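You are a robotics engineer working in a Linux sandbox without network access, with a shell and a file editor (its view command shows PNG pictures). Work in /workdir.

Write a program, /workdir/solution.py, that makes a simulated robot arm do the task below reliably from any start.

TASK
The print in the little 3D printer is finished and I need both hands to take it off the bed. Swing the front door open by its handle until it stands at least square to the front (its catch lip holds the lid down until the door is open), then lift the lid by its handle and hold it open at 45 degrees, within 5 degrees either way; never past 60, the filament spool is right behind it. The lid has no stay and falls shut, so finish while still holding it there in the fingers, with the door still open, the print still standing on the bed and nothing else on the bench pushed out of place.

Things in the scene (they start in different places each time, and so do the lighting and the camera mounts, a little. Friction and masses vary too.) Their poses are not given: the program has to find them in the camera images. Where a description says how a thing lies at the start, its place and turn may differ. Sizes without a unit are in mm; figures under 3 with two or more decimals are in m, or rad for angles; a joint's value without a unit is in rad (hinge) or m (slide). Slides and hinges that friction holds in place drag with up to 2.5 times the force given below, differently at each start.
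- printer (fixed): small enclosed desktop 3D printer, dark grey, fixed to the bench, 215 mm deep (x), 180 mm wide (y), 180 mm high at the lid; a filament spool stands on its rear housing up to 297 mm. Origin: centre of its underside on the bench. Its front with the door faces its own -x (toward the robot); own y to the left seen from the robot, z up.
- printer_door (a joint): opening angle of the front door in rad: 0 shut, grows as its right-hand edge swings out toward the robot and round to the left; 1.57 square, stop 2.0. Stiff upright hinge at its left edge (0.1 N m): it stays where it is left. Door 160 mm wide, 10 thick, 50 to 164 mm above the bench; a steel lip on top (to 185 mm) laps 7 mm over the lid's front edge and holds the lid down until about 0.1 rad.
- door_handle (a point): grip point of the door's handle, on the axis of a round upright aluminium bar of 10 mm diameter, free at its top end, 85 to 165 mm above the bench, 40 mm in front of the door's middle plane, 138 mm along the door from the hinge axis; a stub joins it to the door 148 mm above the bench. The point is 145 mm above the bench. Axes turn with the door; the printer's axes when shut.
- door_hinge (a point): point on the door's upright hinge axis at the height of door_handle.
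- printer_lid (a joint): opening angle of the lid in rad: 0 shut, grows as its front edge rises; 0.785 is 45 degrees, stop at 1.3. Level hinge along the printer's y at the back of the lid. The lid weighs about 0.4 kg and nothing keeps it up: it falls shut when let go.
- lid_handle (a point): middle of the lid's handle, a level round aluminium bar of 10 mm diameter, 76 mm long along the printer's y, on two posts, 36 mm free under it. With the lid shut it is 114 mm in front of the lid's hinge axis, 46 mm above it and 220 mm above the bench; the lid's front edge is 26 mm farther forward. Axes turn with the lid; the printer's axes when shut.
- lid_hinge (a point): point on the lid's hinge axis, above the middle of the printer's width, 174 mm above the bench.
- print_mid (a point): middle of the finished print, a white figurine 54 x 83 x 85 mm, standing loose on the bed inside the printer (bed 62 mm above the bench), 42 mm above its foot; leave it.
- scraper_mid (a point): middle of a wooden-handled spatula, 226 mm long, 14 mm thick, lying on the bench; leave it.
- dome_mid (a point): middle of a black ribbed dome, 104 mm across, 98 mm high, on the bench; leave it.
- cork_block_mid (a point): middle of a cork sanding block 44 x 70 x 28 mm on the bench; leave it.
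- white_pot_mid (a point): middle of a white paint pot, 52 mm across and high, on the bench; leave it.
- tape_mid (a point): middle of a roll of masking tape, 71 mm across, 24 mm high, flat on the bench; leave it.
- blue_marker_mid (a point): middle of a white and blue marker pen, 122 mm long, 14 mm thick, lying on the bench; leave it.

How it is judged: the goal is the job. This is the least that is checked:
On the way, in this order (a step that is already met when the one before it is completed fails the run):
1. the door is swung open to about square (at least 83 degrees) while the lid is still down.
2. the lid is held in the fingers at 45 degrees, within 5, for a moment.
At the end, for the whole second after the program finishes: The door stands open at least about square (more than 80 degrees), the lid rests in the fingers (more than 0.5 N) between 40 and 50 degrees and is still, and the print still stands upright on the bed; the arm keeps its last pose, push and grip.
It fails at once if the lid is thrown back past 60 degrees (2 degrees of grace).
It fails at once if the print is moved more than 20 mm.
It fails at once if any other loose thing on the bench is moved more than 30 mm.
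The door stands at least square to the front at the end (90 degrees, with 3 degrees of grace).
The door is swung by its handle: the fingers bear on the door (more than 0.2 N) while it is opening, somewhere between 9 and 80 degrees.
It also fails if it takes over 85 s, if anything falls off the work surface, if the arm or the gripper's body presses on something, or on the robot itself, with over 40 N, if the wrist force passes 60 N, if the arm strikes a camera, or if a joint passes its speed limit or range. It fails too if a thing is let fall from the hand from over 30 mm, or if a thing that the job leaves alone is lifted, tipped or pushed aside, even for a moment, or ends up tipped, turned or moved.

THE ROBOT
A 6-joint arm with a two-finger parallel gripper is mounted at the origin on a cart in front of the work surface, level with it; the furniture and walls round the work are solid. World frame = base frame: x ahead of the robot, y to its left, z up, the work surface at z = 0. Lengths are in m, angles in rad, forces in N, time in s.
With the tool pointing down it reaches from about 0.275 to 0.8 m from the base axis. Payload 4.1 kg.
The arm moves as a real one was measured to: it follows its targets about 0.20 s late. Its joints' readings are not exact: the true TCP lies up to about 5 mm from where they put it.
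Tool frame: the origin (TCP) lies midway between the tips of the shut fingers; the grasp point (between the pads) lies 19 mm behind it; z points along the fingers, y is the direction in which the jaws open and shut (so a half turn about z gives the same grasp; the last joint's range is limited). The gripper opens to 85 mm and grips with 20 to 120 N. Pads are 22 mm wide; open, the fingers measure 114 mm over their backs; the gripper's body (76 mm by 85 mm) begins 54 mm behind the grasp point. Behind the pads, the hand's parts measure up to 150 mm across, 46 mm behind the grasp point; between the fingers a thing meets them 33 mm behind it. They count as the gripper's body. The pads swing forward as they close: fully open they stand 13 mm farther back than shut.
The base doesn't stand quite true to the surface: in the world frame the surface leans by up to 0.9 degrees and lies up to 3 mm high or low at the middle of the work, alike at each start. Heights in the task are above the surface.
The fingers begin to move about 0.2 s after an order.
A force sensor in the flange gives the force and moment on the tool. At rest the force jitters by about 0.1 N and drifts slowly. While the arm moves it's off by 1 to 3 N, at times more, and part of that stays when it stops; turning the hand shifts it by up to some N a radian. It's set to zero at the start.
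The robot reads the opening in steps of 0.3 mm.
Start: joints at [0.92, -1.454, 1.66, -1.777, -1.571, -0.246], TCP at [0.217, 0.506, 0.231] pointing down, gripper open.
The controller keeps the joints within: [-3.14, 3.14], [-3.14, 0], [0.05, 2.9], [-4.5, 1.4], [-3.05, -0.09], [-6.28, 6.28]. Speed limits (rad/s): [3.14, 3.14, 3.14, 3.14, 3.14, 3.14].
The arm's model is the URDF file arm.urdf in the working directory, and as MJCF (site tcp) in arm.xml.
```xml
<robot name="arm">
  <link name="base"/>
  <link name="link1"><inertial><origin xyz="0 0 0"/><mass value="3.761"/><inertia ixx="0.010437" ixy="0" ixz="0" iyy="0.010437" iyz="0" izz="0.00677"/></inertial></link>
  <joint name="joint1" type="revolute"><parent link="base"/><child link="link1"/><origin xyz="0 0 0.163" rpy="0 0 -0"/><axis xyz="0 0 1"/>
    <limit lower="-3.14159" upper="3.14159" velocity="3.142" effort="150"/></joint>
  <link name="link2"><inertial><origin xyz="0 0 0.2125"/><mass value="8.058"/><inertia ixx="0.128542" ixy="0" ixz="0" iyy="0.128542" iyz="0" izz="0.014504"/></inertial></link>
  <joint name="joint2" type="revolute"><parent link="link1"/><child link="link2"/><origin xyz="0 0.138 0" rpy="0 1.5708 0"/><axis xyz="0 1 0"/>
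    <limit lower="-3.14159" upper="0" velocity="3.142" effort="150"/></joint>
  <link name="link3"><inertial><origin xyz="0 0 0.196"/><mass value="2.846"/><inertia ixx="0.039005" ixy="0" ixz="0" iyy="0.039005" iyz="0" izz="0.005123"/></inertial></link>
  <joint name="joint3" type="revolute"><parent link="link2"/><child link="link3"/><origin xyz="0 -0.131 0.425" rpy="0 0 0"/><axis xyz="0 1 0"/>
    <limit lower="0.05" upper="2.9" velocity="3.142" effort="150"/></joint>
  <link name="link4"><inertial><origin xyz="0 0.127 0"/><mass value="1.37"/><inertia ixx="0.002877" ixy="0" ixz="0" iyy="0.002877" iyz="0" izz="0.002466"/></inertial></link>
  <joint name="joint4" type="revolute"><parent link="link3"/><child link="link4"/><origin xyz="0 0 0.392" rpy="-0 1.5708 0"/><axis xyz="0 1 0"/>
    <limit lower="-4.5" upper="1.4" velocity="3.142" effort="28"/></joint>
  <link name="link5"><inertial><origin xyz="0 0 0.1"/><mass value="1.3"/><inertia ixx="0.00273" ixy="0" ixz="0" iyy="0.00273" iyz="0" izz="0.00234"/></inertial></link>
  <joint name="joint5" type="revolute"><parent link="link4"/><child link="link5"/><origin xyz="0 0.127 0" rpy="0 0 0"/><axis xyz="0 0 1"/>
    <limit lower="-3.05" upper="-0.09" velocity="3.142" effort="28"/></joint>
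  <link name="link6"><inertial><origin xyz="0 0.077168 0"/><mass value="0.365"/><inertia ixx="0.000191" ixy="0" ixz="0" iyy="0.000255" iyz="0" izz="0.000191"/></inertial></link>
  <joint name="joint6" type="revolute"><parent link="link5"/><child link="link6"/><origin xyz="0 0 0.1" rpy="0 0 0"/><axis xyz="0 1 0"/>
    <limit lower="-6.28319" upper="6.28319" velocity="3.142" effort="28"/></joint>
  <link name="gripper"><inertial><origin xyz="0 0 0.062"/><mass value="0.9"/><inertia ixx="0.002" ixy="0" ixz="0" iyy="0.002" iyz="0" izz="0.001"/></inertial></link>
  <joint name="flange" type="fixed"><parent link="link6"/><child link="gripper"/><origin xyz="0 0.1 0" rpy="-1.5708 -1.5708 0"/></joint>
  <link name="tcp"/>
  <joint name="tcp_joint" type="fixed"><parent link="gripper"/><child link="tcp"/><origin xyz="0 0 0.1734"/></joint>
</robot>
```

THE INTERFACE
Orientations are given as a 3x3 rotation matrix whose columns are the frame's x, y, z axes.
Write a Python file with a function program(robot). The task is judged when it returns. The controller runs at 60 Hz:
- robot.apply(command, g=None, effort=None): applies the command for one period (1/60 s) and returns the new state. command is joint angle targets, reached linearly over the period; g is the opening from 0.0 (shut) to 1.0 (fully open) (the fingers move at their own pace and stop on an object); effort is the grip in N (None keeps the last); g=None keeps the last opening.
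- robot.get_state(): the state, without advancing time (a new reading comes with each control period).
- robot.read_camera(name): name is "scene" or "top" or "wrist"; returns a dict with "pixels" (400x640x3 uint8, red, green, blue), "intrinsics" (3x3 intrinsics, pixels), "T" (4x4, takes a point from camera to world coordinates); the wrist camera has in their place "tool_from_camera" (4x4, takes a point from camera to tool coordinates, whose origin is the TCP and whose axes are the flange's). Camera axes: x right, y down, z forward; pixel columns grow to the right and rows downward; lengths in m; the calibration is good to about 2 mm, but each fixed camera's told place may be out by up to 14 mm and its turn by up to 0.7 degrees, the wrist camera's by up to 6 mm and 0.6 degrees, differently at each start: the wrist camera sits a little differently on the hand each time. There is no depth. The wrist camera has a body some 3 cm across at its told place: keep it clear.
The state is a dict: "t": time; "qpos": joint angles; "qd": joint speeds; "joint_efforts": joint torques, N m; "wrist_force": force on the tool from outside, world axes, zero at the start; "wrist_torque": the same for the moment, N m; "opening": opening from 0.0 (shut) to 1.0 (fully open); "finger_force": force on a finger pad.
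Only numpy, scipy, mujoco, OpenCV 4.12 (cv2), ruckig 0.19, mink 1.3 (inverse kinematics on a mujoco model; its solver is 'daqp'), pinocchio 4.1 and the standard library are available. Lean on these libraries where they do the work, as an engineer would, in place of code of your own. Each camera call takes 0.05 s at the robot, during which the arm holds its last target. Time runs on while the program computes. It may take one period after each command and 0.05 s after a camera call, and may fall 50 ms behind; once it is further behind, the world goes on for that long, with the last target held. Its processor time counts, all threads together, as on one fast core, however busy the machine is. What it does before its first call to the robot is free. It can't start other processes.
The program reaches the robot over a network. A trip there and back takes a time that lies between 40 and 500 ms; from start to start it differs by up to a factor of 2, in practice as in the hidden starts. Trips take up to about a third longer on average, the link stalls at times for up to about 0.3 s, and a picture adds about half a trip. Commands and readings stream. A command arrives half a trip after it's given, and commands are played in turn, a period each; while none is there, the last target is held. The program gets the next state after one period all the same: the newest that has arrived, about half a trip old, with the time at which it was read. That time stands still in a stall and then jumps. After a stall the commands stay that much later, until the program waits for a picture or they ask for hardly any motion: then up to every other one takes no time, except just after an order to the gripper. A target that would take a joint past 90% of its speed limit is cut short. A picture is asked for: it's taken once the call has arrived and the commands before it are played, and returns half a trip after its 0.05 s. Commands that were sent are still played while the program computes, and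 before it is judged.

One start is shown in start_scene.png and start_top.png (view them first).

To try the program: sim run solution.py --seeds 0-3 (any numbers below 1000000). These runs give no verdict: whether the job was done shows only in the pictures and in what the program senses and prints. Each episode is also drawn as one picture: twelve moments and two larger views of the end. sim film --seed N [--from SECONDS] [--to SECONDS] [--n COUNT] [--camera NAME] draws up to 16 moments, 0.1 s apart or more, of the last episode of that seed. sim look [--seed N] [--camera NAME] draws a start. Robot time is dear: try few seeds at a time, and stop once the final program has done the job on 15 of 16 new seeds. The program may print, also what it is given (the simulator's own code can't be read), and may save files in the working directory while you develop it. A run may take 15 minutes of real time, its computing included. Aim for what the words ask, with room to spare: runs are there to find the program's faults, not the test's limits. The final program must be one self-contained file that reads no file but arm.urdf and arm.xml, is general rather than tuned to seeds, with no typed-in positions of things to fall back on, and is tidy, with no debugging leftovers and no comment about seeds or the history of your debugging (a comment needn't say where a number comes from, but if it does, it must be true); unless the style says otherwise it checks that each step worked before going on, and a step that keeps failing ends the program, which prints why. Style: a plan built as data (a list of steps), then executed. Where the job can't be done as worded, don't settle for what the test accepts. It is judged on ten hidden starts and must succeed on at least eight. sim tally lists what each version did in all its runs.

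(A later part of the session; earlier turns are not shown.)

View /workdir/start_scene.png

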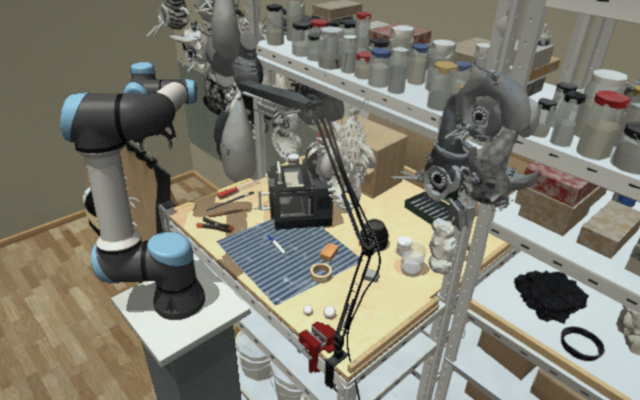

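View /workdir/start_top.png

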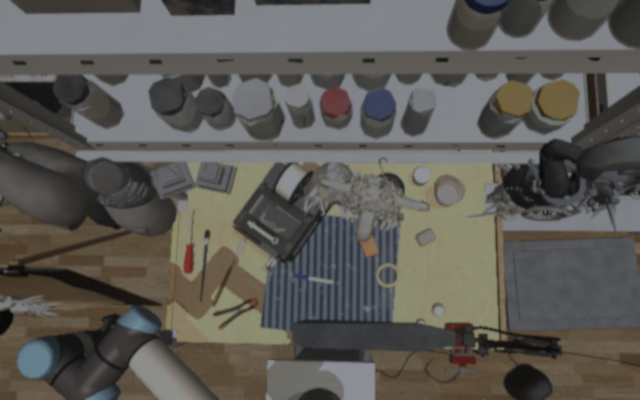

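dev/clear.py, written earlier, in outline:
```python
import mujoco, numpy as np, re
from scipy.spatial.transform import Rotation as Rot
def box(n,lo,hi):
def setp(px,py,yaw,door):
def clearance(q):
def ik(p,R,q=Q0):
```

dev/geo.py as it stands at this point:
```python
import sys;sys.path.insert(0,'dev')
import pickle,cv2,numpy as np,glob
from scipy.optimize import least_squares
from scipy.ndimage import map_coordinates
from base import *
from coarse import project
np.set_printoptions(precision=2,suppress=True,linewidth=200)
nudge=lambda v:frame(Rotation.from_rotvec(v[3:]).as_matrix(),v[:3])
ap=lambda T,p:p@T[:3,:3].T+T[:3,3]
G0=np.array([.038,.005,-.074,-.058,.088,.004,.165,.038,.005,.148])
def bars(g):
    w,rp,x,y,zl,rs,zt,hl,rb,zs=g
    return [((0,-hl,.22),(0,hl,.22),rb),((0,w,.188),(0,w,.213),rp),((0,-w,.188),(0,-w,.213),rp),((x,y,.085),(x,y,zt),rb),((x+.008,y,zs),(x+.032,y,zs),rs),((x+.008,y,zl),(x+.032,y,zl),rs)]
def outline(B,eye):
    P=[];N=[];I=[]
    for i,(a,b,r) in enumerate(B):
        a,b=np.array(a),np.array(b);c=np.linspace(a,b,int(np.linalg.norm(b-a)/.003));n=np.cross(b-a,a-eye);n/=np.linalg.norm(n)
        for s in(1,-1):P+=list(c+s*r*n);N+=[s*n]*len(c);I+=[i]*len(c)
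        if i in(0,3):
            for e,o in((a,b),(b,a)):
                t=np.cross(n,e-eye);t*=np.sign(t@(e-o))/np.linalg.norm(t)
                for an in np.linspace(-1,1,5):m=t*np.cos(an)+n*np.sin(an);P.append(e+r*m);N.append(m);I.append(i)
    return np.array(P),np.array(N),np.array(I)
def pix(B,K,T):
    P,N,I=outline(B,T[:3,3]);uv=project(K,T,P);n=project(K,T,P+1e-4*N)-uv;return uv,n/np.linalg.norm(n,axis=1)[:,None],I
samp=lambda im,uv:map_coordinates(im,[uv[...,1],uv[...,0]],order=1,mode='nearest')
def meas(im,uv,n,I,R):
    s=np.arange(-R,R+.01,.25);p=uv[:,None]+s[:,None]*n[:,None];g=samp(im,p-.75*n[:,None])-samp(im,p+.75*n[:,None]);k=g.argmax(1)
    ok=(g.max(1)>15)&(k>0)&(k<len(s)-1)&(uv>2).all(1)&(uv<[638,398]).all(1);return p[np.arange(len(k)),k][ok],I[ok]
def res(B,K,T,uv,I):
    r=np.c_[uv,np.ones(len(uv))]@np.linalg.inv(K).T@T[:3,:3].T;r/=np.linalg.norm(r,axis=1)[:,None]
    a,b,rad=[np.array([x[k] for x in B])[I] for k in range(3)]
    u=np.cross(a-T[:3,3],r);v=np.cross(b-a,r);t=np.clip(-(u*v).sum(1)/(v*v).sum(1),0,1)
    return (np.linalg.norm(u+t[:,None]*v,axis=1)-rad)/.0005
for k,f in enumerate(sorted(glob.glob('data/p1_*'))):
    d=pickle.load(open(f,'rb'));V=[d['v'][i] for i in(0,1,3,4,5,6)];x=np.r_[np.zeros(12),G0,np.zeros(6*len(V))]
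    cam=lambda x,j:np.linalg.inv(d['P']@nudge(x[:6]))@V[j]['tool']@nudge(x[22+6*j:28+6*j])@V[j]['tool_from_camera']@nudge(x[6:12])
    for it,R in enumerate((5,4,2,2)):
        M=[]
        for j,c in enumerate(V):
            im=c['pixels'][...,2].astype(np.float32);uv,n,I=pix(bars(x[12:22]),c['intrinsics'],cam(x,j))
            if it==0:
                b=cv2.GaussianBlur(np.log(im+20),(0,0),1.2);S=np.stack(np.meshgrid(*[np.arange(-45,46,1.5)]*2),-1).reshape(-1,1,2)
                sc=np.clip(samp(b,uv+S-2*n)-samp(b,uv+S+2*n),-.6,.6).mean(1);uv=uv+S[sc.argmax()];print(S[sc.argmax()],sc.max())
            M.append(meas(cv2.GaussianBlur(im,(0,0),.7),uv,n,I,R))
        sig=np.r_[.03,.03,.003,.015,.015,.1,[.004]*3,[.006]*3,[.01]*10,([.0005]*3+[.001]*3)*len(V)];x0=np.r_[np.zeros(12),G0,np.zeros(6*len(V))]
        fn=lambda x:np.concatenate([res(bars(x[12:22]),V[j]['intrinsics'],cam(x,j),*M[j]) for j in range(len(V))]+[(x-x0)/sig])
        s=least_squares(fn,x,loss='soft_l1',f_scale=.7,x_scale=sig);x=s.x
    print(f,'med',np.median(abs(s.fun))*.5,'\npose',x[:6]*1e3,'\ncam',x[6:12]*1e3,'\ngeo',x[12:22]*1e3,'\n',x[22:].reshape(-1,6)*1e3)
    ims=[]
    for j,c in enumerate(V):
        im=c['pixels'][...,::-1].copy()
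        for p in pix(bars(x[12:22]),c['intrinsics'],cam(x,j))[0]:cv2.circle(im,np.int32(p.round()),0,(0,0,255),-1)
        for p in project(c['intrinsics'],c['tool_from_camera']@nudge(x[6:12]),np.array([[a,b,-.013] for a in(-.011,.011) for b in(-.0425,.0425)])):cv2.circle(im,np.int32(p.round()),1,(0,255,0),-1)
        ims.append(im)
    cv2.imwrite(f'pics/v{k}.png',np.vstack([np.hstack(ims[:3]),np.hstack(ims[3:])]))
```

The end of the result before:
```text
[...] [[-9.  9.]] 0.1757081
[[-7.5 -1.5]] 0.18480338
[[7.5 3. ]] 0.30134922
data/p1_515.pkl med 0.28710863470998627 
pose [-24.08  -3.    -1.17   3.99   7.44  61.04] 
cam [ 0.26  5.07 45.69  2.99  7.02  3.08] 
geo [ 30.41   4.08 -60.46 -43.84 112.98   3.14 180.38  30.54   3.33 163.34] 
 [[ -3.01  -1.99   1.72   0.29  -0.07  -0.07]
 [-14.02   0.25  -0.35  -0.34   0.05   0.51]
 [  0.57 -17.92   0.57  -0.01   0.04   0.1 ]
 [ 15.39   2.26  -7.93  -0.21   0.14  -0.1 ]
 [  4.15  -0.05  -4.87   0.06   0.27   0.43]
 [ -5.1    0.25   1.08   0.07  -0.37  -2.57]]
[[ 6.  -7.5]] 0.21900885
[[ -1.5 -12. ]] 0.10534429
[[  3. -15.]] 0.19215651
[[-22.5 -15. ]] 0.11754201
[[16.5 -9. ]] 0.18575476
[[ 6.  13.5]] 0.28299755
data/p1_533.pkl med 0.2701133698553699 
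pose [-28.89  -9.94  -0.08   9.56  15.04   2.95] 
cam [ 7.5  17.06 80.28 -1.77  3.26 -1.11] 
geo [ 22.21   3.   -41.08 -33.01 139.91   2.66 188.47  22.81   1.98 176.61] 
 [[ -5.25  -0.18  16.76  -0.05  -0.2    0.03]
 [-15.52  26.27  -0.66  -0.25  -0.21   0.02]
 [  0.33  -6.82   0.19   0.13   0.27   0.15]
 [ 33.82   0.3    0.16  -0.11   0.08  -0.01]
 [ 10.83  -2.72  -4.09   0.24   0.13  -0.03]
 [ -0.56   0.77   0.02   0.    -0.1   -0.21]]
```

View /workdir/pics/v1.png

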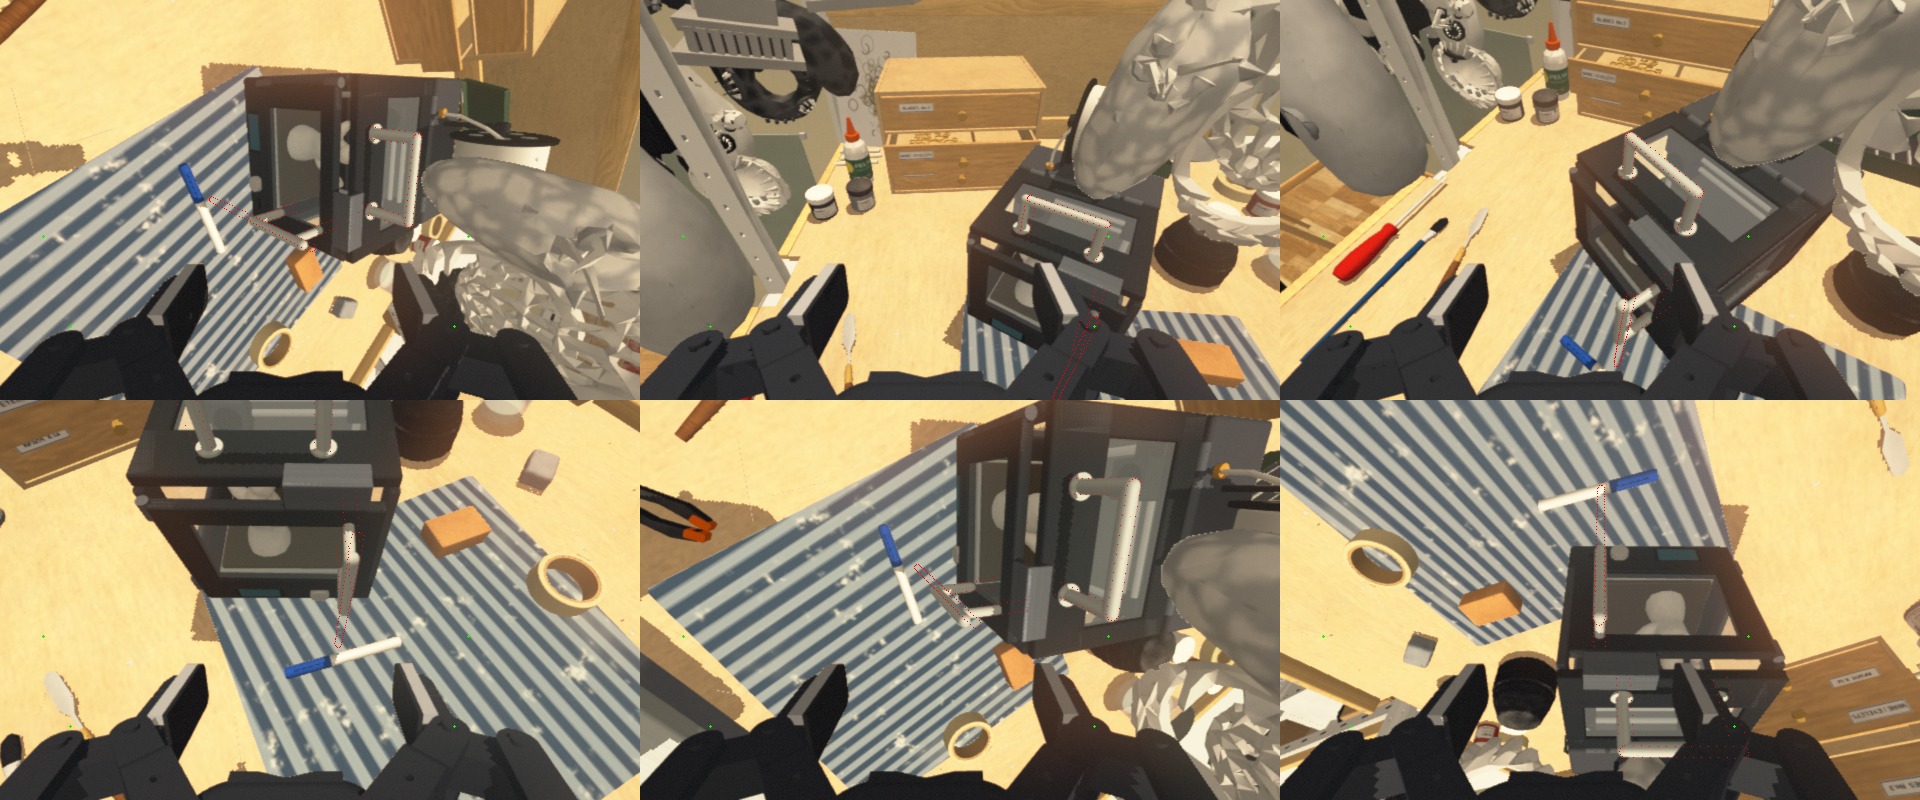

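```bash
cd /workdir; python - <<'E'
s=open('dev/geo.py').read()
s=s.replace("return (np.linalg.norm(u+t[:,None]*v,axis=1)-rad)/.0005","e=(np.linalg.norm(u+t[:,None]*v,axis=1)-rad)*K[0,0]/np.linalg.norm(a+t[:,None]*(b-a)-T[:3,3],axis=1);return .6*np.sign(e)*np.sqrt(2*(np.sqrt(1+(e/.5)**2)-1) if it<1 else np.log1p((e/.5)**2))")
s=s.replace("loss='soft_l1',f_scale=.7,","")
open('dev/geo.py','w').write(s)
E
python dev/geo.py
```

View /workdir/pics/v1.png

```text
[[-1.5  1.5]] 0.29228708
[[-10.5   4.5]] 0.19154283
[[-15.   3.]] 0.15366542
[[-9.  9.]] 0.1757081
[[-7.5 -1.5]] 0.18480338
[[7.5 3. ]] 0.30134922
data/p1_515.pkl med 0.13498115794315085 
pose [-9.96  7.27  3.18  8.77 -0.14 69.64] 
cam [-0.66 -2.88  4.18  0.11  3.   10.04] 
geo [ 37.4    4.97 -72.28 -54.73  86.81   3.93 162.54  37.59   3.99 148.52] 
 [[ 0.28 -0.27  0.19  0.14  0.22  0.04]
 [-0.08  0.22 -0.03 -0.15 -0.    0.04]
 [ 0.34 -0.49 -0.05  0.31  0.07 -0.07]
 [-0.54  0.58  0.11 -0.29 -0.19 -0.05]
 [ 0.5   0.28 -0.14 -0.07 -0.   -0.28]
 [-0.48 -0.33 -0.02 -0.12 -0.13  0.55]]
[[ 6.  -7.5]] 0.21900885
[[ -1.5 -12. ]] 0.10534429
[[  3. -15.]] 0.19215651
[[-22.5 -15. ]] 0.11754201
[[16.5 -9. ]] 0.18575476
[[ 6.  13.5]] 0.28299755
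data/p1_533.pkl med 0.15781033867890282 
pose [ 9.26  7.36  2.9  13.3  -3.6  -4.46] 
cam [ 4.05 -4.54  2.78 -6.35  1.84 11.38] 
geo [ 37.7    5.01 -69.14 -54.74  86.77   4.26 163.16  37.69   5.01 149.23] 
 [[ 0.02 -0.12  0.33  0.05  0.08  0.12]
 [-0.72 -0.34 -0.22  0.13 -0.45  0.3 ]
 [ 1.07  0.64  0.01 -0.26  0.32 -0.03]
 [-0.02  0.27 -0.05 -0.12  0.04  0.05]
 [-0.09 -0.59  0.22  0.21 -0.1  -0.06]
 [-0.21  0.19 -0.23 -0.11 -0.12 -0.08]]
```

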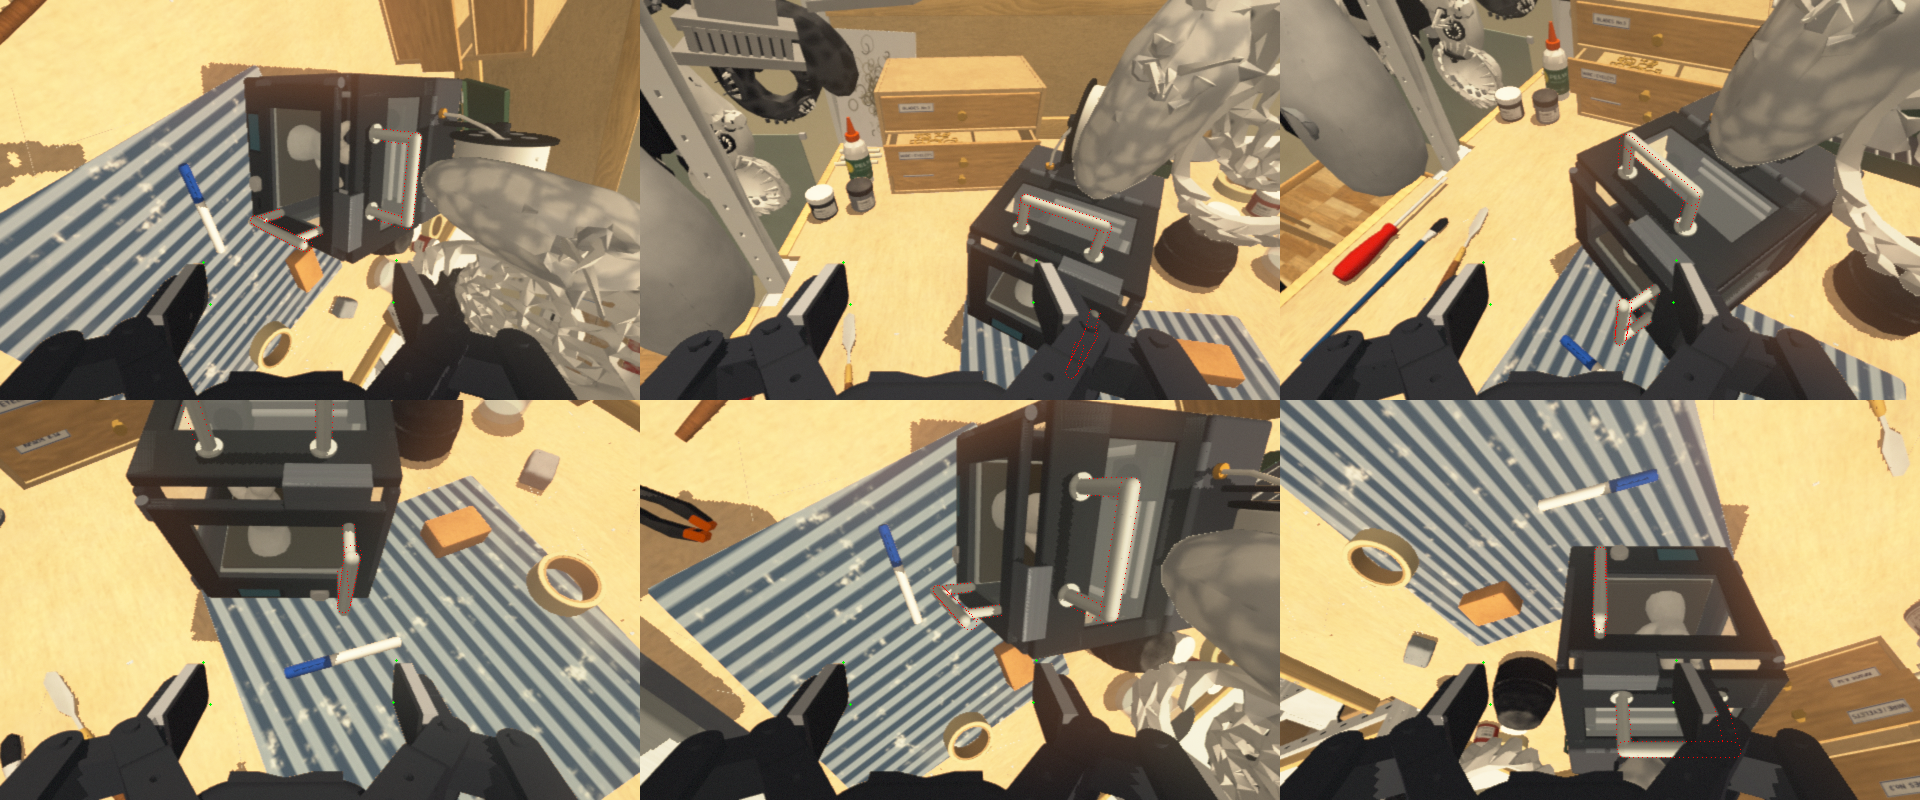

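```bash
cd /workdir; cat > solution.py <<'E'
"""Swing the 3D printer's door open, then lift its lid and hold it at 45 degrees.

The top camera finds the printer roughly. A model of its two handles is then fitted to wrist
pictures, together with the wrist camera's mounting error. Each handle is gripped and led round
its hinge while the hand gives way to side loads, and each angle is checked in a picture.

The printer frame has the printer's axes; its origin is on the bench under the shut lid's handle.
Lengths are in m, forces in N, and the door, lid and hand angles in degrees.
"""
from dataclasses import dataclass
from itertools import product

import cv2
import mink
import mujoco
import numpy as np
import ruckig
from scipy.optimize import least_squares
from scipy.spatial.transform import Rotation

PERIOD = 1 / 60
JAW_SPAN = 0.085
GRIP_FORCE = 25.0
JOINT_SPEED_LIMIT = 2.5     # rad/s
FORCE_LIMIT = 25.0
FORCE_DEADBAND = 2.0
COMPLIANCE = 0.00015        # m/s of giving way per N
DOOR_GOAL, DOOR_LEAST = 96.0, 91.0
LID_GOAL, LID_TOLERANCE = 45.0, 2.0
TRIES = 3


class StepFailed(Exception):
    """A step did not have the effect it should have."""


# ---------------------------------------------------------------- geometry

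def frame(position=(0, 0, 0), rotvec=(0, 0, 0)):
    pose = np.eye(4)
    pose[:3, :3] = Rotation.from_rotvec(rotvec).as_matrix()
    pose[:3, 3] = position
    return pose


def shift(*position):
    return frame(position)


def turn(axis, degrees):
    return frame(rotvec=axis * np.radians(degrees))


def transform(pose, points):
    """Points (n, 3) moved by one pose, or by each of a stack of poses."""
    return points @ np.swapaxes(pose[..., :3, :3], -1, -2) + pose[..., None, :3, 3]


def project(intrinsics, points):
    return points[..., :2] / points[..., 2:] * np.diag(intrinsics)[:2] + intrinsics[:2, 2]


def unit(vectors):
    return vectors / np.linalg.norm(vectors, axis=-1, keepdims=True)


X, Y, Z = np.eye(3)


def hand(tilt, camera_side):
    """Fingers tilted from straight down toward +x, the camera on the given bearing from +x."""
    return turn(Y, -tilt) @ turn(Z, camera_side) @ turn(X, 180)


@dataclass(frozen=True, eq=False)
class Flap:
    """A hinged part of the printer and the way it is held."""
    name: str
    hinge: tuple            # point on the hinge axis, in the printer frame
    axis: np.ndarray        # the flap opens about this direction
    lever: tuple            # from the hinge to the handle when shut
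    bars: tuple             # the handle's round bars (end, end, radius), the gripped one first
    camera_side: float
    tilt: float             # of the hand on the shut flap
    tilt_rate: float        # tilt added per degree of opening, to clear what hangs over the bench
    depth: float            # fingertips past the handle point
    standoff: float         # length of the straight approach
    gap: float              # between the jaws during the approach

    def handle(self, angle):
        return shift(*self.hinge) @ turn(self.axis, angle) @ shift(*self.lever)

    def grasp(self, angle):
        tilt = self.tilt + self.tilt_rate * angle
        return self.handle(angle) @ hand(tilt, self.camera_side) @ shift(0, 0, self.depth)

    def tangent(self, angle):
        return unit(np.cross(self.axis, self.handle(angle)[:3, 3] - self.hinge))


DOOR = Flap("door", hinge=(-0.030, 0.083, 0.145), axis=-Z, lever=(-0.040, -0.138, 0),
            bars=(((0, 0, -0.060), (0, 0, 0.020), 0.005),
                  ((0.008, 0, 0.003), (0.032, 0, 0.003), 0.004),
                  ((0.008, 0, -0.059), (0.032, 0, -0.059), 0.004)),
            camera_side=180, tilt=2, tilt_rate=-0.12, depth=0.010, standoff=0.075, gap=0.040)
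LID = Flap("lid", hinge=(0.114, 0, 0.174), axis=Y, lever=(-0.114, 0, 0.046),
           bars=(((0, -0.038, 0), (0, 0.038, 0), 0.005),
                 ((0, 0.038, -0.032), (0, 0.038, -0.007), 0.005),
                 ((0, -0.038, -0.032), (0, -0.038, -0.007), 0.005)),
           camera_side=90, tilt=71, tilt_rate=0.2, depth=0.016, standoff=0.065, gap=0.028)


# ---------------------------------------------------------------- vision

def find_printer(shot):
    """Rough printer pose from the top camera: a bright bar near the front of a dark box."""
    cell, half = 0.003, 40
    xs, ys = np.arange(0.15, 0.95, cell), np.arange(-0.55, 0.55, cell)
    plane = np.stack(np.meshgrid(xs, ys, LID.handle(0)[2, 3], indexing="ij"), -1)[:, :, 0]
    pixels = project(shot["intrinsics"], transform(np.linalg.inv(shot["T"]), plane))
    brightness = np.log(shot["pixels"].max(2).astype(np.float32) + 10)
    plan_view = sample(brightness, pixels)

    def match(bright, mask):
        template = cv2.GaussianBlur(bright.astype(np.float32), (0, 0), 0.9)
        score = cv2.matchTemplate(plan_view, template, cv2.TM_CCOEFF_NORMED,
                                  mask=mask.astype(np.float32))
        return np.nan_to_num(score, posinf=0).clip(0, 1)

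    ahead, left = np.mgrid[-half:half + 1, -half:half + 1] * cell
    yaws, scores = np.radians(np.arange(-60, 61, 4)), []
    for yaw in yaws:
        x = ahead * np.cos(yaw) + left * np.sin(yaw)
        y = abs(left * np.cos(yaw) - ahead * np.sin(yaw))
        bar = match((abs(x) < 0.005) & (y < 0.044), (x > -0.026) & (x < 0.016) & (y < 0.075))
        rim = (x > -0.06) & (x < 0.05) & (y < 0.11) & ((x < -0.01) | (y > 0.066))
        box = match((x < -0.036) | (y > 0.088), rim)
        scores.append(np.sqrt(bar * box))
    k, i, j = np.unravel_index(np.argmax(scores), np.shape(scores))
    if scores[k][i, j] < 0.4:
        raise StepFailed("nothing in the top picture looks like the printer")
    return frame((xs[i + half], ys[j + half], 0), Z * yaws[k])


def sample(image, pixels):
    return cv2.remap(image, pixels.astype(np.float32), None, cv2.INTER_LINEAR,
                     borderMode=cv2.BORDER_REPLICATE)


class Bars:
    """The handles of some flaps at given angles, as round-ended bars in the printer frame."""

    def __init__(self, angles):
        self.ends = np.array([transform(flap.handle(angle), np.array(bar[:2]))
                              for flap, angle in angles.items() for bar in flap.bars])
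        self.radii = np.array([bar[2] for flap in angles for bar in flap.bars])
        self.free_ends = [bar is flap.bars[0] for flap in angles for bar in flap.bars]

    def outline(self, eye):
        """Points on the bars' outline seen from `eye`, their outward normals and bar numbers."""
        rows = []
        for number, ((a, b), radius) in enumerate(zip(self.ends, self.radii)):
            side = unit(np.cross(b - a, a - eye))
            centres = np.linspace(a, b, int(np.linalg.norm(b - a) / 0.003))
            spokes = list(product(centres, (side, -side)))
            if self.free_ends[number]:
                for end, sign in ((a, 1), (b, -1)):
                    tip = sign * unit(np.cross(side, end - eye))
                    spokes += [(end, tip * np.cos(t) + side * np.sin(t))
                               for t in np.linspace(-1, 1, 5)]
            rows += [(centre + radius * normal, normal, number) for centre, normal in spokes]
        return [np.array(column) for column in zip(*rows)]

    def miss(self, eye, rays, numbers):
        """The angle in rad by which each ray passes outside the outline of its bar."""
        a, b = self.ends[numbers, 0] - eye, self.ends[numbers, 1] - eye
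        u, v = np.cross(a, rays), np.cross(b - a, rays)
        along = np.clip(-np.sum(u * v, 1) / np.sum(v * v, 1), 0, 1)[:, None]
        gap = np.linalg.norm(u + along * v, axis=1) - self.radii[numbers]
        return gap / np.linalg.norm(a + along * (b - a), axis=1)


class View:
    """A wrist picture. `camera` arguments are the camera's pose in the printer frame."""

    def __init__(self, shot, tool, gap):
        self.intrinsics, self.mount = shot["intrinsics"], shot["tool_from_camera"]
        self.tool, self.gap = tool, gap
        self.image = np.log(shot["pixels"].astype(np.float32) + 30)

    def outline(self, bars, camera):
        """The part of the bars' outline that the hand does not hide."""
        points, normals, numbers = bars.outline(camera[:3, 3])
        eye = self.mount[:3, 3]
        sight = transform(self.mount @ np.linalg.inv(camera), points) - eye
        share = -eye[0] / sight[:, 0]
        _, y, z = (eye + share[:, None] * sight).T
        behind_fingers = (z < 0.005) & (abs(y) > self.gap / 2 - 0.004)
        seen = ~((share > 0) & (share < 1.15) & (behind_fingers | (z < -0.05)))
        return points[seen], normals[seen], numbers[seen]

    def to_pixels(self, camera, points, normals):
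        inverse = np.linalg.inv(camera)
        pixels = project(self.intrinsics, transform(inverse, points))
        outside = project(self.intrinsics, transform(inverse, points + 1e-4 * normals))
        return pixels, unit(outside - pixels)

    def search(self, bars, camera, reach, step):
        """Slide the camera sideways to where the bars stand out best: (contrast, camera)."""
        points, normals, _ = self.outline(bars, camera)
        _, outward = self.to_pixels(camera, points, normals)
        steps = np.arange(-reach, reach + step / 2, step)
        slides = np.array(list(product(steps, steps, [0])))
        pixels = project(self.intrinsics, transform(np.linalg.inv(camera), points) - slides[:, None])
        blue = cv2.GaussianBlur(self.image[..., 2], (0, 0), 1.2)
        contrast = sample(blue, pixels - 2 * outward) - sample(blue, pixels + 2 * outward)
        scores = contrast.clip(-0.4, 0.4).mean(1)
        return scores.max(), camera @ shift(*slides[scores.argmax()])

    def edges(self, bars, camera, reach):
        """Rays through the strongest edges within `reach` pixels of the outline, and their bars."""
        points, normals, numbers = self.outline(bars, camera)
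        pixels, outward = self.to_pixels(camera, points, normals)
        steps = np.arange(-reach, reach + 0.1, 0.25)
        lines = pixels[:, None] + steps[:, None] * outward[:, None]
        blue = cv2.GaussianBlur(self.image[..., 2], (0, 0), 0.7)
        slope = sample(blue, lines - outward[:, None]) - sample(blue, lines + outward[:, None])
        best = slope.argmax(1)
        found = (slope.max(1) > 0.1) & (best > 0) & (best < len(steps) - 1)
        hits = np.c_[lines[np.arange(len(best)), best], np.ones(len(best))]
        rays = unit(hits @ np.linalg.inv(self.intrinsics).T)
        return rays[found], numbers[found]


def fit_edges(views, bars, cameras, spread, reaches):
    """Fit x, of prior spread `spread`, so that cameras(x) see the bars where the views show them.

    Returns x and, per view, the share of the outline that has an edge within a pixel.
    """
    def misses(x):
        return [bars.miss(camera[:3, 3], rays @ camera[:3, :3].T, numbers) * view.intrinsics[0, 0]
                for view, camera, (rays, numbers) in zip(views, cameras(x), edges)]

    def residuals(x):
        pixels = np.concatenate(misses(x))
        return np.r_[0.6 * np.sign(pixels) * np.sqrt(np.log1p((pixels / 0.6) ** 2)), x / spread]

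    x = np.zeros(len(spread))
    for reach in reaches:
        edges = [view.edges(bars, camera, reach) for view, camera in zip(views, cameras(x))]
        x = least_squares(residuals, x, x_scale=spread, max_nfev=15).x
    support = [np.sum(abs(miss) < 1) / len(view.outline(bars, camera)[0])
               for view, camera, miss in zip(views, cameras(x), misses(x))]
    return x, support
E
echo
```

```bash
cd /workdir; python - <<'E'
s=open('solution.py').read()
s=s[:s.index('class Bars:')]
s+='''def handle_outline(angles, eye):
    """Outline points and outward normals of the handles of flaps at `angles`, seen from `eye`."""
    rows = []
    for flap, angle in angles.items():
        for number, (*ends, radius) in enumerate(flap.bars):
            a, b = transform(flap.handle(angle), np.array(ends))
            side = unit(np.cross(b - a, a - eye))
            centres = np.linspace(a, b, int(np.linalg.norm(b - a) / 0.003))
            spokes = list(product(centres, (side, -side)))
            if number == 0:
                for end, sign in ((a, 1), (b, -1)):
                    tip = sign * unit(np.cross(side, end - eye))
                    spokes += [(end, tip * np.cos(t) + side * np.sin(t))
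                               for t in np.linspace(-1, 1, 5)]
            rows += [(centre + radius * normal, normal) for centre, normal in spokes]
    return np.swapaxes(rows, 0, 1)


class View:
    """A wrist picture. A `camera` argument is the camera's pose in the printer frame."""

    def __init__(self, shot, tool, gap):
        self.intrinsics, self.mount = shot["intrinsics"], shot["tool_from_camera"]
        self.tool, self.gap = tool, gap
        # Aluminium is lighter than the printer and has less colour than the bench.
        colour = np.log(cv2.GaussianBlur(shot["pixels"].astype(np.float32), (0, 0), 0.7) + 30)
        self.whiteness = colour.min(2) - 1.5 * np.ptp(colour, axis=2)

    def outline(self, angles, camera):
        """The part of the handles' outline that the hand does not hide."""
        points, normals = handle_outline(angles, camera[:3, 3])
        eye = self.mount[:3, 3]
        sight = transform(self.mount @ np.linalg.inv(camera), points) - eye
        to_jaw_plane = -eye[0] / sight[:, 0]
        _, y, z = (eye + to_jaw_plane[:, None] * sight).T
        on_hand = (z < 0.005) & (abs(y) > self.gap / 2 - 0.004) | (z < -0.05)
        seen = ~(on_hand & (to_jaw_plane > 0) & (to_jaw_plane < 1.15))
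        points, normals = points[seen], normals[seen]
        outward = self.pixels(camera, points + 1e-4 * normals) - self.pixels(camera, points)
        return points, unit(outward)

    def pixels(self, camera, points):
        return project(self.intrinsics, transform(np.linalg.inv(camera), points))

    def contrast(self, pixels, outward):
        return sample(self.whiteness, pixels - outward) - sample(self.whiteness, pixels + outward)

    def search(self, angles, camera, reach):
        """Slide the camera sideways to where the handles stand out best: (score, camera)."""
        points, outward = self.outline(angles, camera)
        steps = np.arange(-reach, reach + 0.0005, 0.001)
        slides = np.array(list(product(steps, steps, [0])))
        seen = transform(np.linalg.inv(camera), points) - slides[:, None]
        scores = self.contrast(project(self.intrinsics, seen), 2.5 * outward).clip(-0.4, 0.4).mean(1)
        return scores.max(), camera @ shift(*slides[scores.argmax()])

    def edges(self, angles, camera, reach):
        """The strongest edge within `reach` pixels of each outline point, and whether it is one."""
        points, outward = self.outline(angles, camera)
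        steps = np.arange(-reach, reach + 0.1, 0.25)
        lines = self.pixels(camera, points)[:, None] + steps[:, None] * outward[:, None]
        slope = self.contrast(lines, outward[:, None])
        best = slope.argmax(1)
        found = (slope.max(1) > 0.08) & (best > 0) & (best < len(steps) - 1)
        return points, outward, lines[np.arange(len(best)), best], found


def fit_edges(views, angles, cameras, spread, starts):
    """Fit x, of prior spread `spread`, so that cameras(x) see the handles where the views do.

    The first edges are sought from the camera poses `starts`. Returns x and, for each view,
    the share of the outline that lies on an edge.
    """
    def misses(x):
        return [np.sum((view.pixels(camera, points) - hits) * outward, 1)[found]
                for view, camera, (points, outward, hits, found) in zip(views, cameras(x), edges)]

    def residuals(x, scale):
        miss = np.concatenate(misses(x)) / scale
        return np.r_[scale * np.sign(miss) * np.sqrt(np.log1p(miss ** 2)), x / spread]

    x = np.zeros(len(spread))
    for reach, scale in ((6, 4.0), (4, 1.5), (3, 0.8), (2.5, 0.7)):
        edges = [view.edges(angles, camera, reach) for view, camera in zip(views, starts)]
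        x = least_squares(residuals, x, x_scale=spread, ftol=1e-3, args=(scale,)).x
        starts = cameras(x)
    return x, [np.sum(abs(miss) < 1.5) / len(edge[0]) for miss, edge in zip(misses(x), edges)]


def fit_printer(views, printer):
    """The shut printer's pose and the wrist camera's true mount, from a rough printer pose."""
    shut = {DOOR: 0, LID: 0}

    def unpack(x):
        return printer @ frame(x[:3], x[3:6]), views[0].mount @ frame(x[6:9], x[9:12])

    def cameras(x):
        pose, mount = unpack(x)
        return [np.linalg.inv(pose) @ shift(*arm_error) @ view.tool @ mount
                for view, arm_error in zip(views, x[12:].reshape(-1, 3))]

    spread = np.r_[0.02, 0.02, 0.004, 0.01, 0.01, 0.1,
                   [0.004] * 3, [0.006] * 3, [0.0005] * 3 * len(views)]
    starts = [max((view.search(shut, turn(Z, yaw) @ camera, 0.03) for yaw in (-6, -3, 0, 3, 6)),
                  key=lambda match: match[0])[1]
              for view, camera in zip(views, cameras(0 * spread))]
    x, support = fit_edges(views, shut, cameras, spread, starts)
    if min(support) < 0.4 or np.max(abs(x) / spread) > 5:
        raise StepFailed(f"the handles do not fit the wrist pictures ({min(support):.0%} matched)")
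    return unpack(x)


def fit_angle(view, camera, flap, candidates):
    """The flap's opening angle in a wrist picture, sought near the candidate angles."""
    matches = {angle: view.search({flap: angle}, camera, 0.003) for angle in candidates}
    angle = max(matches, key=lambda angle: matches[angle][0])

    def cameras(x):
        swing = flap.handle(angle) @ np.linalg.inv(flap.handle(angle + x[0]))
        return [swing @ shift(*x[1:]) @ camera]

    spread = np.r_[5, [0.0005] * 3]
    x, (support,) = fit_edges([view], {flap: angle}, cameras, spread, [matches[angle][1]])
    if support < 0.3:
        raise StepFailed(f"the {flap.name}'s handle is not in view ({support:.0%} matched)")
    return angle + x[0]


# ---------------------------------------------------------------- motion

def progress(seconds):
    """A jerk-limited run from 0 to 1, a value per period, at a top speed of 1 / seconds."""
    request, trajectory = ruckig.InputParameter(1), ruckig.Trajectory(1)
    speed = 1 / max(seconds, 0.2)
    request.target_position = [1]
    request.max_velocity, request.max_acceleration = [speed], [speed / 0.35]
    request.max_jerk = [speed / 0.08]
    ruckig.Ruckig(1).calculate(request, trajectory)
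    times = np.arange(PERIOD, trajectory.duration + PERIOD, PERIOD)
    return [trajectory.at_time(t)[0][0] for t in times]


class Arm:
    """Cartesian moves with a watch on the wrist force."""

    def __init__(self, robot):
        self.kinematics = mink.Configuration(mujoco.MjModel.from_xml_path("arm.xml"))
        self.task = mink.FrameTask("tcp", "site", position_cost=1.0, orientation_cost=0.3)
        self.robot, self.state = robot, robot.get_state()
        self.joints = np.array(self.state["qpos"])
        self.target = self.pose()
        self.unloaded = []
        self.tare()

    def pose(self):
        self.kinematics.update(self.state["qpos"])
        return self.kinematics.get_transform_frame_to_world("tcp", "site").as_matrix()

    def gap(self):
        return self.state["opening"] * JAW_SPAN

    def tare(self):
        """Zero the force with a free hand, and refit the sensor's offset that turns with it."""
        self.unloaded.append((self.pose()[:3, :3], self.state["wrist_force"]))
        turns, forces = (np.array(column) for column in zip(*self.unloaded))
        a, b = (turns - turns.mean(0)).reshape(-1, 3), (forces - forces.mean(0)).ravel()
        self.tool_offset = np.linalg.solve(a.T @ a + 0.01 * np.eye(3), a.T @ b)
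        self.world_offset = forces[-1] - turns[-1] @ self.tool_offset

    def force(self):
        return self.state["wrist_force"] - self.pose()[:3, :3] @ self.tool_offset - self.world_offset

    def send(self, target, gap=None):
        self.kinematics.update(self.joints)
        self.task.set_target(mink.SE3.from_matrix(target))
        for _ in range(2):
            speeds = mink.solve_ik(self.kinematics, [self.task], PERIOD, "daqp", damping=1e-6)
            self.kinematics.integrate_inplace(speeds, PERIOD)
        if (np.linalg.norm(self.task.compute_error(self.kinematics)) > 0.002
                or np.max(abs(self.kinematics.q - self.joints)) > JOINT_SPEED_LIMIT * PERIOD):
            raise StepFailed("the arm cannot follow the path")
        self.joints, self.target = self.kinematics.q, target
        self.state = self.robot.apply(self.joints, None if gap is None else gap / JAW_SPAN,
                                      None if gap is None else GRIP_FORCE)

    def follow(self, path):
        """Send the poses of `path`, giving up if the hand meets a resistance."""
        limit = max(FORCE_LIMIT, np.linalg.norm(self.force()) + 5)
        for pose in path:
            self.send(pose)
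            if np.linalg.norm(self.force()) > limit:
                raise StepFailed(f"the hand met a force of more than {limit:.0f} N")

    def move(self, goal, speed=0.2, turn_speed=0.9):
        start = self.target
        travel = goal[:3, 3] - start[:3, 3]
        rotvec = Rotation.from_matrix(start[:3, :3].T @ goal[:3, :3]).as_rotvec()
        seconds = max(np.linalg.norm(travel) / speed, np.linalg.norm(rotvec) / turn_speed)
        self.follow(shift(*s * travel) @ start @ frame(rotvec=s * rotvec) for s in progress(seconds))
        self.settle()

    def wait_until(self, condition, complaint):
        for _ in range(round(3 / PERIOD)):
            self.send(self.target)
            if condition():
                return
        raise StepFailed(complaint)

    def settle(self):
        self.wait_until(lambda: np.max(abs(self.state["qpos"] - self.joints)) < 0.003
                        and np.max(abs(self.state["qd"])) < 0.01, "the arm did not come to rest")

    def set_gap(self, gap):
        self.send(self.target, gap)
        self.wait_until(lambda: abs(self.gap() - gap) < 0.003, "the fingers did not move")

    def give_way(self, since):
        """How far to yield to the wrist force, if it is a newer reading than time `since`."""
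        force = self.force()
        size = np.linalg.norm(force)
        if size <= FORCE_DEADBAND:
            return np.zeros(3)
        elapsed = min(self.state["t"] - since, 3 * PERIOD)
        return force * (1 - FORCE_DEADBAND / size) * COMPLIANCE * elapsed

    def look(self):
        return View(self.robot.read_camera("wrist"), self.pose(), self.gap())


# ---------------------------------------------------------------- actions

class Job:
    """What is known about the printer, and the actions that the plan is made of."""

    def __init__(self, robot):
        self.arm = Arm(robot)
        self.printer = self.mount = None
        self.angles = {DOOR: 0.0, LID: 0.0}

    def spot(self):
        self.printer = find_printer(self.arm.robot.read_camera("top"))

    def go(self, pose):
        self.arm.move(self.printer @ pose)
        self.arm.tare()

    def survey(self, poses):
        views = []
        for pose in poses:
            self.go(pose)
            views.append(self.arm.look())
        self.printer, self.mount = fit_printer(views, self.printer)

    def reach(self, flap):
        """Put the open fingers round the handle."""
        grasp = flap.grasp(self.angles[flap])
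        self.arm.send(self.arm.target, flap.gap)
        self.go(grasp @ shift(0, 0, -flap.standoff))
        self.arm.set_gap(flap.gap)
        self.arm.move(self.printer @ grasp, speed=0.05)

    def grip(self, flap):
        """Close the fingers slowly while the hand centres itself on the handle."""
        arm, since = self.arm, self.arm.state["t"]
        times = np.arange(0, 2.8, PERIOD)
        for gap in np.interp(times, (0, 0.4, 1.6, 1.8), (flap.gap, 0.018, 0.009, 0)):
            step, since = arm.give_way(since), arm.state["t"]
            arm.send(shift(*step) @ arm.target, gap)

    def swing(self, flap, goal, speed):
        """Lead the held handle round its hinge at `speed` degrees a second."""
        self.arm.follow(self.arc(flap, goal, speed))
        self.arm.settle()

    def arc(self, flap, goal, speed):
        """Hand poses along the handle's arc, yielding to any force across it."""
        arm, start, since = self.arm, self.angles[flap], self.arm.state["t"]
        offset = (arm.target - self.printer @ flap.grasp(start))[:3, 3]
        for s in progress(abs(goal - start) / speed) + [1] * round(0.6 / PERIOD):
            angle = self.angles[flap] = start + s * (goal - start)
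            tangent = self.printer[:3, :3] @ flap.tangent(angle)
            step, since = arm.give_way(since), arm.state["t"]
            offset += step - tangent * (step @ tangent)
            yield shift(*offset) @ self.printer @ flap.grasp(angle)

    def let_go(self, flap):
        self.arm.set_gap(flap.gap)
        clear = flap.grasp(self.angles[flap]) @ shift(0, 0, -flap.standoff)
        self.arm.move(self.printer @ clear, speed=0.1)

    def open_fingers(self):
        self.arm.set_gap(JAW_SPAN)

    def measure(self, flap, reach):
        """Update the flap's angle from a wrist picture, searching `reach` degrees either way."""
        view, expected = self.arm.look(), self.angles[flap]
        camera = np.linalg.inv(self.printer) @ view.tool @ self.mount
        candidates = np.arange(max(expected - reach, 0), expected + reach, 1.0)
        self.angles[flap] = fit_angle(view, camera, flap, candidates)

    def check_grip(self, flap):
        if not 0.006 < self.arm.gap() < 0.013 or self.arm.state["finger_force"] < 2:
            raise StepFailed(f"the {flap.name}'s handle is not between the fingers")

    def check_angle(self, flap, least, most):
        if not least <= self.angles[flap] <= most:
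            raise StepFailed(f"the {flap.name} stands at {self.angles[flap]:.1f} degrees")


# ---------------------------------------------------------------- plan

@dataclass(frozen=True)
class Step:
    """Actions as (Job method, arguments...); `recovery` runs after a failed try."""
    name: str
    actions: list
    recovery: list = ()


SURVEY_POSES = (shift(-0.14, -0.02, 0.25) @ hand(45, 90),
                shift(-0.10, -0.05, 0.235) @ hand(20, 90),
                shift(-0.06, -0.01, 0.25) @ hand(32, 180))

PLAN = [
    Step("find the printer", [(Job.spot,)]),
    Step("locate the handles", [(Job.survey, SURVEY_POSES)]),
    Step("swing the door open",
         [(Job.reach, DOOR), (Job.grip, DOOR), (Job.check_grip, DOOR),
          (Job.swing, DOOR, DOOR_GOAL, 14), (Job.check_grip, DOOR),
          (Job.let_go, DOOR), (Job.open_fingers,),
          (Job.measure, DOOR, 15), (Job.check_angle, DOOR, DOOR_LEAST, 115)],
         recovery=[(Job.let_go, DOOR), (Job.open_fingers,), (Job.measure, DOOR, 15)]),
    Step("take the lid's handle",
         [(Job.reach, LID), (Job.grip, LID), (Job.check_grip, LID)],
         recovery=[(Job.let_go, LID)]),
    Step("lift the lid and hold it",
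         [(Job.swing, LID, LID_GOAL, 10), (Job.check_grip, LID), (Job.measure, LID, 8),
          (Job.check_angle, LID, LID_GOAL - LID_TOLERANCE, LID_GOAL + LID_TOLERANCE)]),
]


def perform(job, actions):
    for action, *arguments in actions:
        action(job, *arguments)


def attempt(job, step):
    """Carry out a step, trying again after a failure; the last failure is passed on."""
    for tries_left in reversed(range(TRIES)):
        try:
            return perform(job, step.actions)
        except StepFailed as failure:
            if not tries_left:
                raise
            print(f"Trying again to {step.name}: {failure}.")
            perform(job, step.recovery)


def program(robot):
    cv2.setNumThreads(1)
    job = Job(robot)
    for step in PLAN:
        try:
            attempt(job, step)
        except StepFailed as failure:
            print(f"Stopped, could not {step.name}: {failure}.")
            return
    print(f"The door is open at {job.angles[DOOR]:.1f} degrees "
          f"and the lid is held at {job.angles[LID]:.1f} degrees.")
'''
open('solution.py','w').write(s)
E
cat > dev/wrap.py <<'E'


import pickle as _p, time as _t
_prog=program; _log=dict(states=[],shots=[],marks=[],fits=[])
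class _R:
    def __init__(s,r): s.r=r
    def get_state(s): s.s=s.r.get_state(); return s.s
    def apply(s,*a):
        s.s=s.r.apply(*a); j=_log.get('job')
        _log['states'].append((s.s,j.arm.force(),j.arm.target,[j.angles[DOOR],j.angles[LID]])); return s.s
    def read_camera(s,n):
        c=s.r.read_camera(n); j=_log['job']; _log['shots'].append((n,c,j.arm.pose(),j.arm.gap())); return c
def perform(job, actions):
    _log['job']=job
    for a,*b in actions:
        _log['marks'].append((job.arm.state['t'],a.__name__,len(_log['states']))); a(job,*b)
        if a is Job.spot: _log['rough']=job.printer
_fe=fit_edges
def fit_edges(*a):
    x,s=_fe(*a); print('fit',(x[:12]*1e3).round(1) if len(x)>4 else (x*[1,1e3,1e3,1e3]).round(1),np.round(s,2)); return x,s
def program(robot):
    np.set_printoptions(suppress=True,linewidth=200)
    try: _prog(_R(robot))
    finally:
        j=_log.pop('job'); _log['printer']=j.printer; _log['mount']=j.mount
        name='%d'%(int(_log['shots'][0][1]['T'][0,3]*1e6)); _p.dump(_log,open(f'/workdir/data/r_{name}.pkl','wb'))
        M=_log['marks']+[(0,'',len(_log['states']))]
        print(name,j.printer[:3,3].round(4),round(np.degrees(np.arctan2(j.printer[1,0],j.printer[0,0])),1),' '.join(f"{a[1]}@{a[0]:.0f}:{max(np.linalg.norm(s[1]) for s in _log['states'][a[2]:b[2]]):.0f}N" for a,b in zip(M,M[1:]) if b[2]>a[2]),'gap',round(j.arm.gap()*1e3,1),'pad',round(j.arm.state['finger_force'],1),'F',j.arm.force().round(1))
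E
cat > dev/off.py <<'E'
import sys;sys.path[:0]=['.','dev']
import pickle,glob,time,cv2,numpy as np,solution as S
np.set_printoptions(precision=3,suppress=True,linewidth=200);cv2.setNumThreads(1)
fe=S.fit_edges
def f(*a):
    x,s=fe(*a);print((x*1e3).round(1),np.round(s,2));return x,s
S.fit_edges=f
for fn in sorted(glob.glob('data/p1_*')):
    d=pickle.load(open(fn,'rb'));t=time.process_time();P=S.find_printer(d['top']);print(P[:3,3],time.process_time()-t)
    for idx in((0,5,6),(0,1,3,5,6)):
        t=time.process_time();S.fit_printer([S.View(d['v'][i],d['v'][i]['tool'],.085) for i in idx],d['P']);print(time.process_time()-t)
E
python dev/off.py
cat > dev/dry.py <<'E'
import sys;sys.path[:0]=['.','dev']
import numpy as np,solution as S,c3,c2
from clear import Q0,setp
class R:
    def __init__(s):s.q=Q0.copy();s.t=0;s.g=1;s.L=[]
    def get_state(s):return dict(t=s.t,qpos=s.q,qd=0*s.q,wrist_force=np.zeros(3),opening=s.g,finger_force=20)
    def apply(s,q,g=None,e=None):
        s.L.append((q,abs(q-s.q).max()*60,job.angles[S.DOOR],tag));s.q=q;s.t+=1/60
        if g is not None:s.g=max(g,.01/.085)
        return s.get_state()
S.Arm.look=lambda s:None;S.fit_printer=lambda v,p:(p,None)
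for x,y,w in[(.476,.197,-33),(.48,.215,-40),(.46,.18,-14),(.46,.03,-14),(.48,.06,-40),(.596,.056,-33),(.59,.2,-38),(.58,.18,-15),(.53,.12,-27)]:
    r=R();job=S.Job(r);job.printer=S.shift(x,y,0)@S.turn(S.Z,w)
    for st in S.PLAN[1:]:
        for a,*b in st.actions:
            tag=a.__name__+(b[0].name if b and isinstance(b[0],S.Flap) else '')
            if a is not S.Job.measure:a(job,*b)
    Q=np.array([l[0] for l in r.L]);print(x,y,w,'t',round(r.t),'v',round(max(l[1] for l in r.L),2),Q.min(0),Q.max(0));o={}
    for q,_,d,t in r.L[::12]:
        setp(x,y,np.radians(w),np.radians(d));o[t]=min(o.get(t,(9,)),c2.cl(q))
    print('   ',{k:v for k,v in o.items() if v[0]<.02})
E
python dev/dry.py
```

```text
[0.513 0.137 0.   ] 0.646305906
[ -2.    8.7   0.6   2.2 -15.   74.1   2.5  -4.8   0.5   4.8  -9.1  -3.9  -0.    0.2   0.3   0.   -0.1  -0.2  -0.   -0.1  -0.1] [0.37 0.47 0.48]
0.476 0.197 -33 t 34 v 1.48 [ 0.153 -1.841  1.66  -3.489 -2.704 -2.413] [ 0.92  -1.23   2.285 -1.777 -1.484 -0.228]
    {'reachlid': (0.016, 'a_knuck', 'o_printer'), 'griplid': (0.016, 'a_knuck', 'o_printer'), 'swinglid': (0.016, 'a_knuck', 'o_printer')}
0.48 0.215 -40 t 33 v 0.93 [ 0.221 -1.746  1.66  -3.155 -2.788 -2.222] [ 0.92  -1.223  2.171 -1.777 -1.496 -0.095]
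    {'swingdoor': (0.009, 'a_cam', 'mask'), 'let_godoor': (0.009, 'a_cam', 'mask'), 'reachlid': (0.016, 'a_knuck', 'o_printer'), 'griplid': (0.016, 'a_knuck', 'o_printer'), 'swinglid': (0.016, 'a_knuck', 'o_printer')}
0.46 0.18 -14 t 34 v 1.99 [ 0.032 -2.102  1.66  -3.913 -2.3   -2.866] [ 0.92  -1.312  2.555 -1.777 -1.452 -0.246]
    {'reachlid': (0.016, 'a_knuck', 'o_printer'), 'griplid': (0.016, 'a_knuck', 'o_printer'), 'swinglid': (0.016, 'a_knuck', 'o_printer')}
0.46 0.03 -14 t 34 v 2.21 [-0.429 -2.652  1.66  -4.087 -1.926 -3.28 ] [ 0.92  -1.443  2.839 -1.777 -1.418 -0.246]
    {'reachlid': (0.011, 'a_w2', 'a_up0'), 'griplid': (0.016, 'a_knuck', 'o_printer'), 'swinglid': (0.002, 'a_knuck', 'limb')}
0.48 0.06 -40 t 34 v 1.82 [-0.173 -1.999  1.66  -3.725 -2.585 -2.617] [ 0.92  -1.289  2.446 -1.777 -1.471 -0.243]
    {'reachlid': (0.016, 'a_knuck', 'o_printer'), 'griplid': (0.016, 'a_knuck', 'o_printer'), 'swinglid': (-0.002, 'a_knuck', 'limb')}
0.596 0.056 -33 t 34 v 1.73 [-0.164 -1.768  1.66  -3.755 -2.332 -2.73 ] [ 0.92  -1.149  2.27  -1.777 -1.456 -0.246]
    {'let_godoor': (0.006, 'a_cam', 'gridthing'), 'open_fingers': (0.007, 'a_cam', 'gridthing'), 'reachlid': (0.008, 'a_cam', 'gridthing'), 'griplid': (0.016, 'a_knuck', 'o_printer'), 'swinglid': (0.0, 'a_body', 'limb')}
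0.59 0.2 -38 t 34 v 1.42 [ 0.141 -1.565  1.512 -3.368 -2.678 -2.338] [ 0.92  -1.06   2.001 -1.777 -1.484 -0.246]
    {'swingdoor': (-0.016, 'a_knuck', 'mask'), 'let_godoor': (-0.029, 'a_w2', 'boot'), 'open_fingers': (-0.029, 'a_w2b', 'boot'), 'reachlid': (-0.027, 'a_w2b', 'boot'), 'griplid': (0.016, 'a_knuck', 'o_printer'), 'swinglid': (-0.015, 'a_cam', 'gridthing')}
0.58 0.18 -15 t 34 v 1.74 [ 0.027 -1.797  1.66  -3.814 -2.174 -2.853] [ 0.92  -1.159  2.315 -1.777 -1.445 -0.246]
    {'reachlid': (0.017, 'a_knuck', 'o_printer'), 'griplid': (0.016, 'a_knuck', 'o_printer'), 'swinglid': (-0.001, 'a_cam', 'g2')}
0.53 0.12 -27 t 34 v 1.83 [-0.063 -1.902  1.66  -3.8   -2.388 -2.733] [ 0.92  -1.224  2.39  -1.777 -1.459 -0.246]
    {'reachlid': (0.017, 'a_knuck', 'o_printer'), 'griplid': (0.016, 'a_knuck', 'o_printer'), 'swinglid': (0.016, 'a_knuck', 'o_printer')}
Traceback (most recent call last):
  File "/workdir/dev/off.py", line 11, in <module>
    t=time.process_time();S.fit_printer([S.View(d['v'][i],d['v'][i]['tool'],.085) for i in idx],d['P']);print(time.process_time()-t)
                          ~~~~~~~~~~~~~^^^^^^^^^^^^^^^^^^^^^^^^^^^^^^^^^^^^^^^^^^^^^^^^^^^^^^^^^^^^^^^^
  File "/workdir/solution.py", line 258, in fit_printer
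    raise StepFailed(f"the handles do not fit the wrist pictures ({min(support):.0%} matched)")
solution.StepFailed: the handles do not fit the wrist pictures (37% matched)
```

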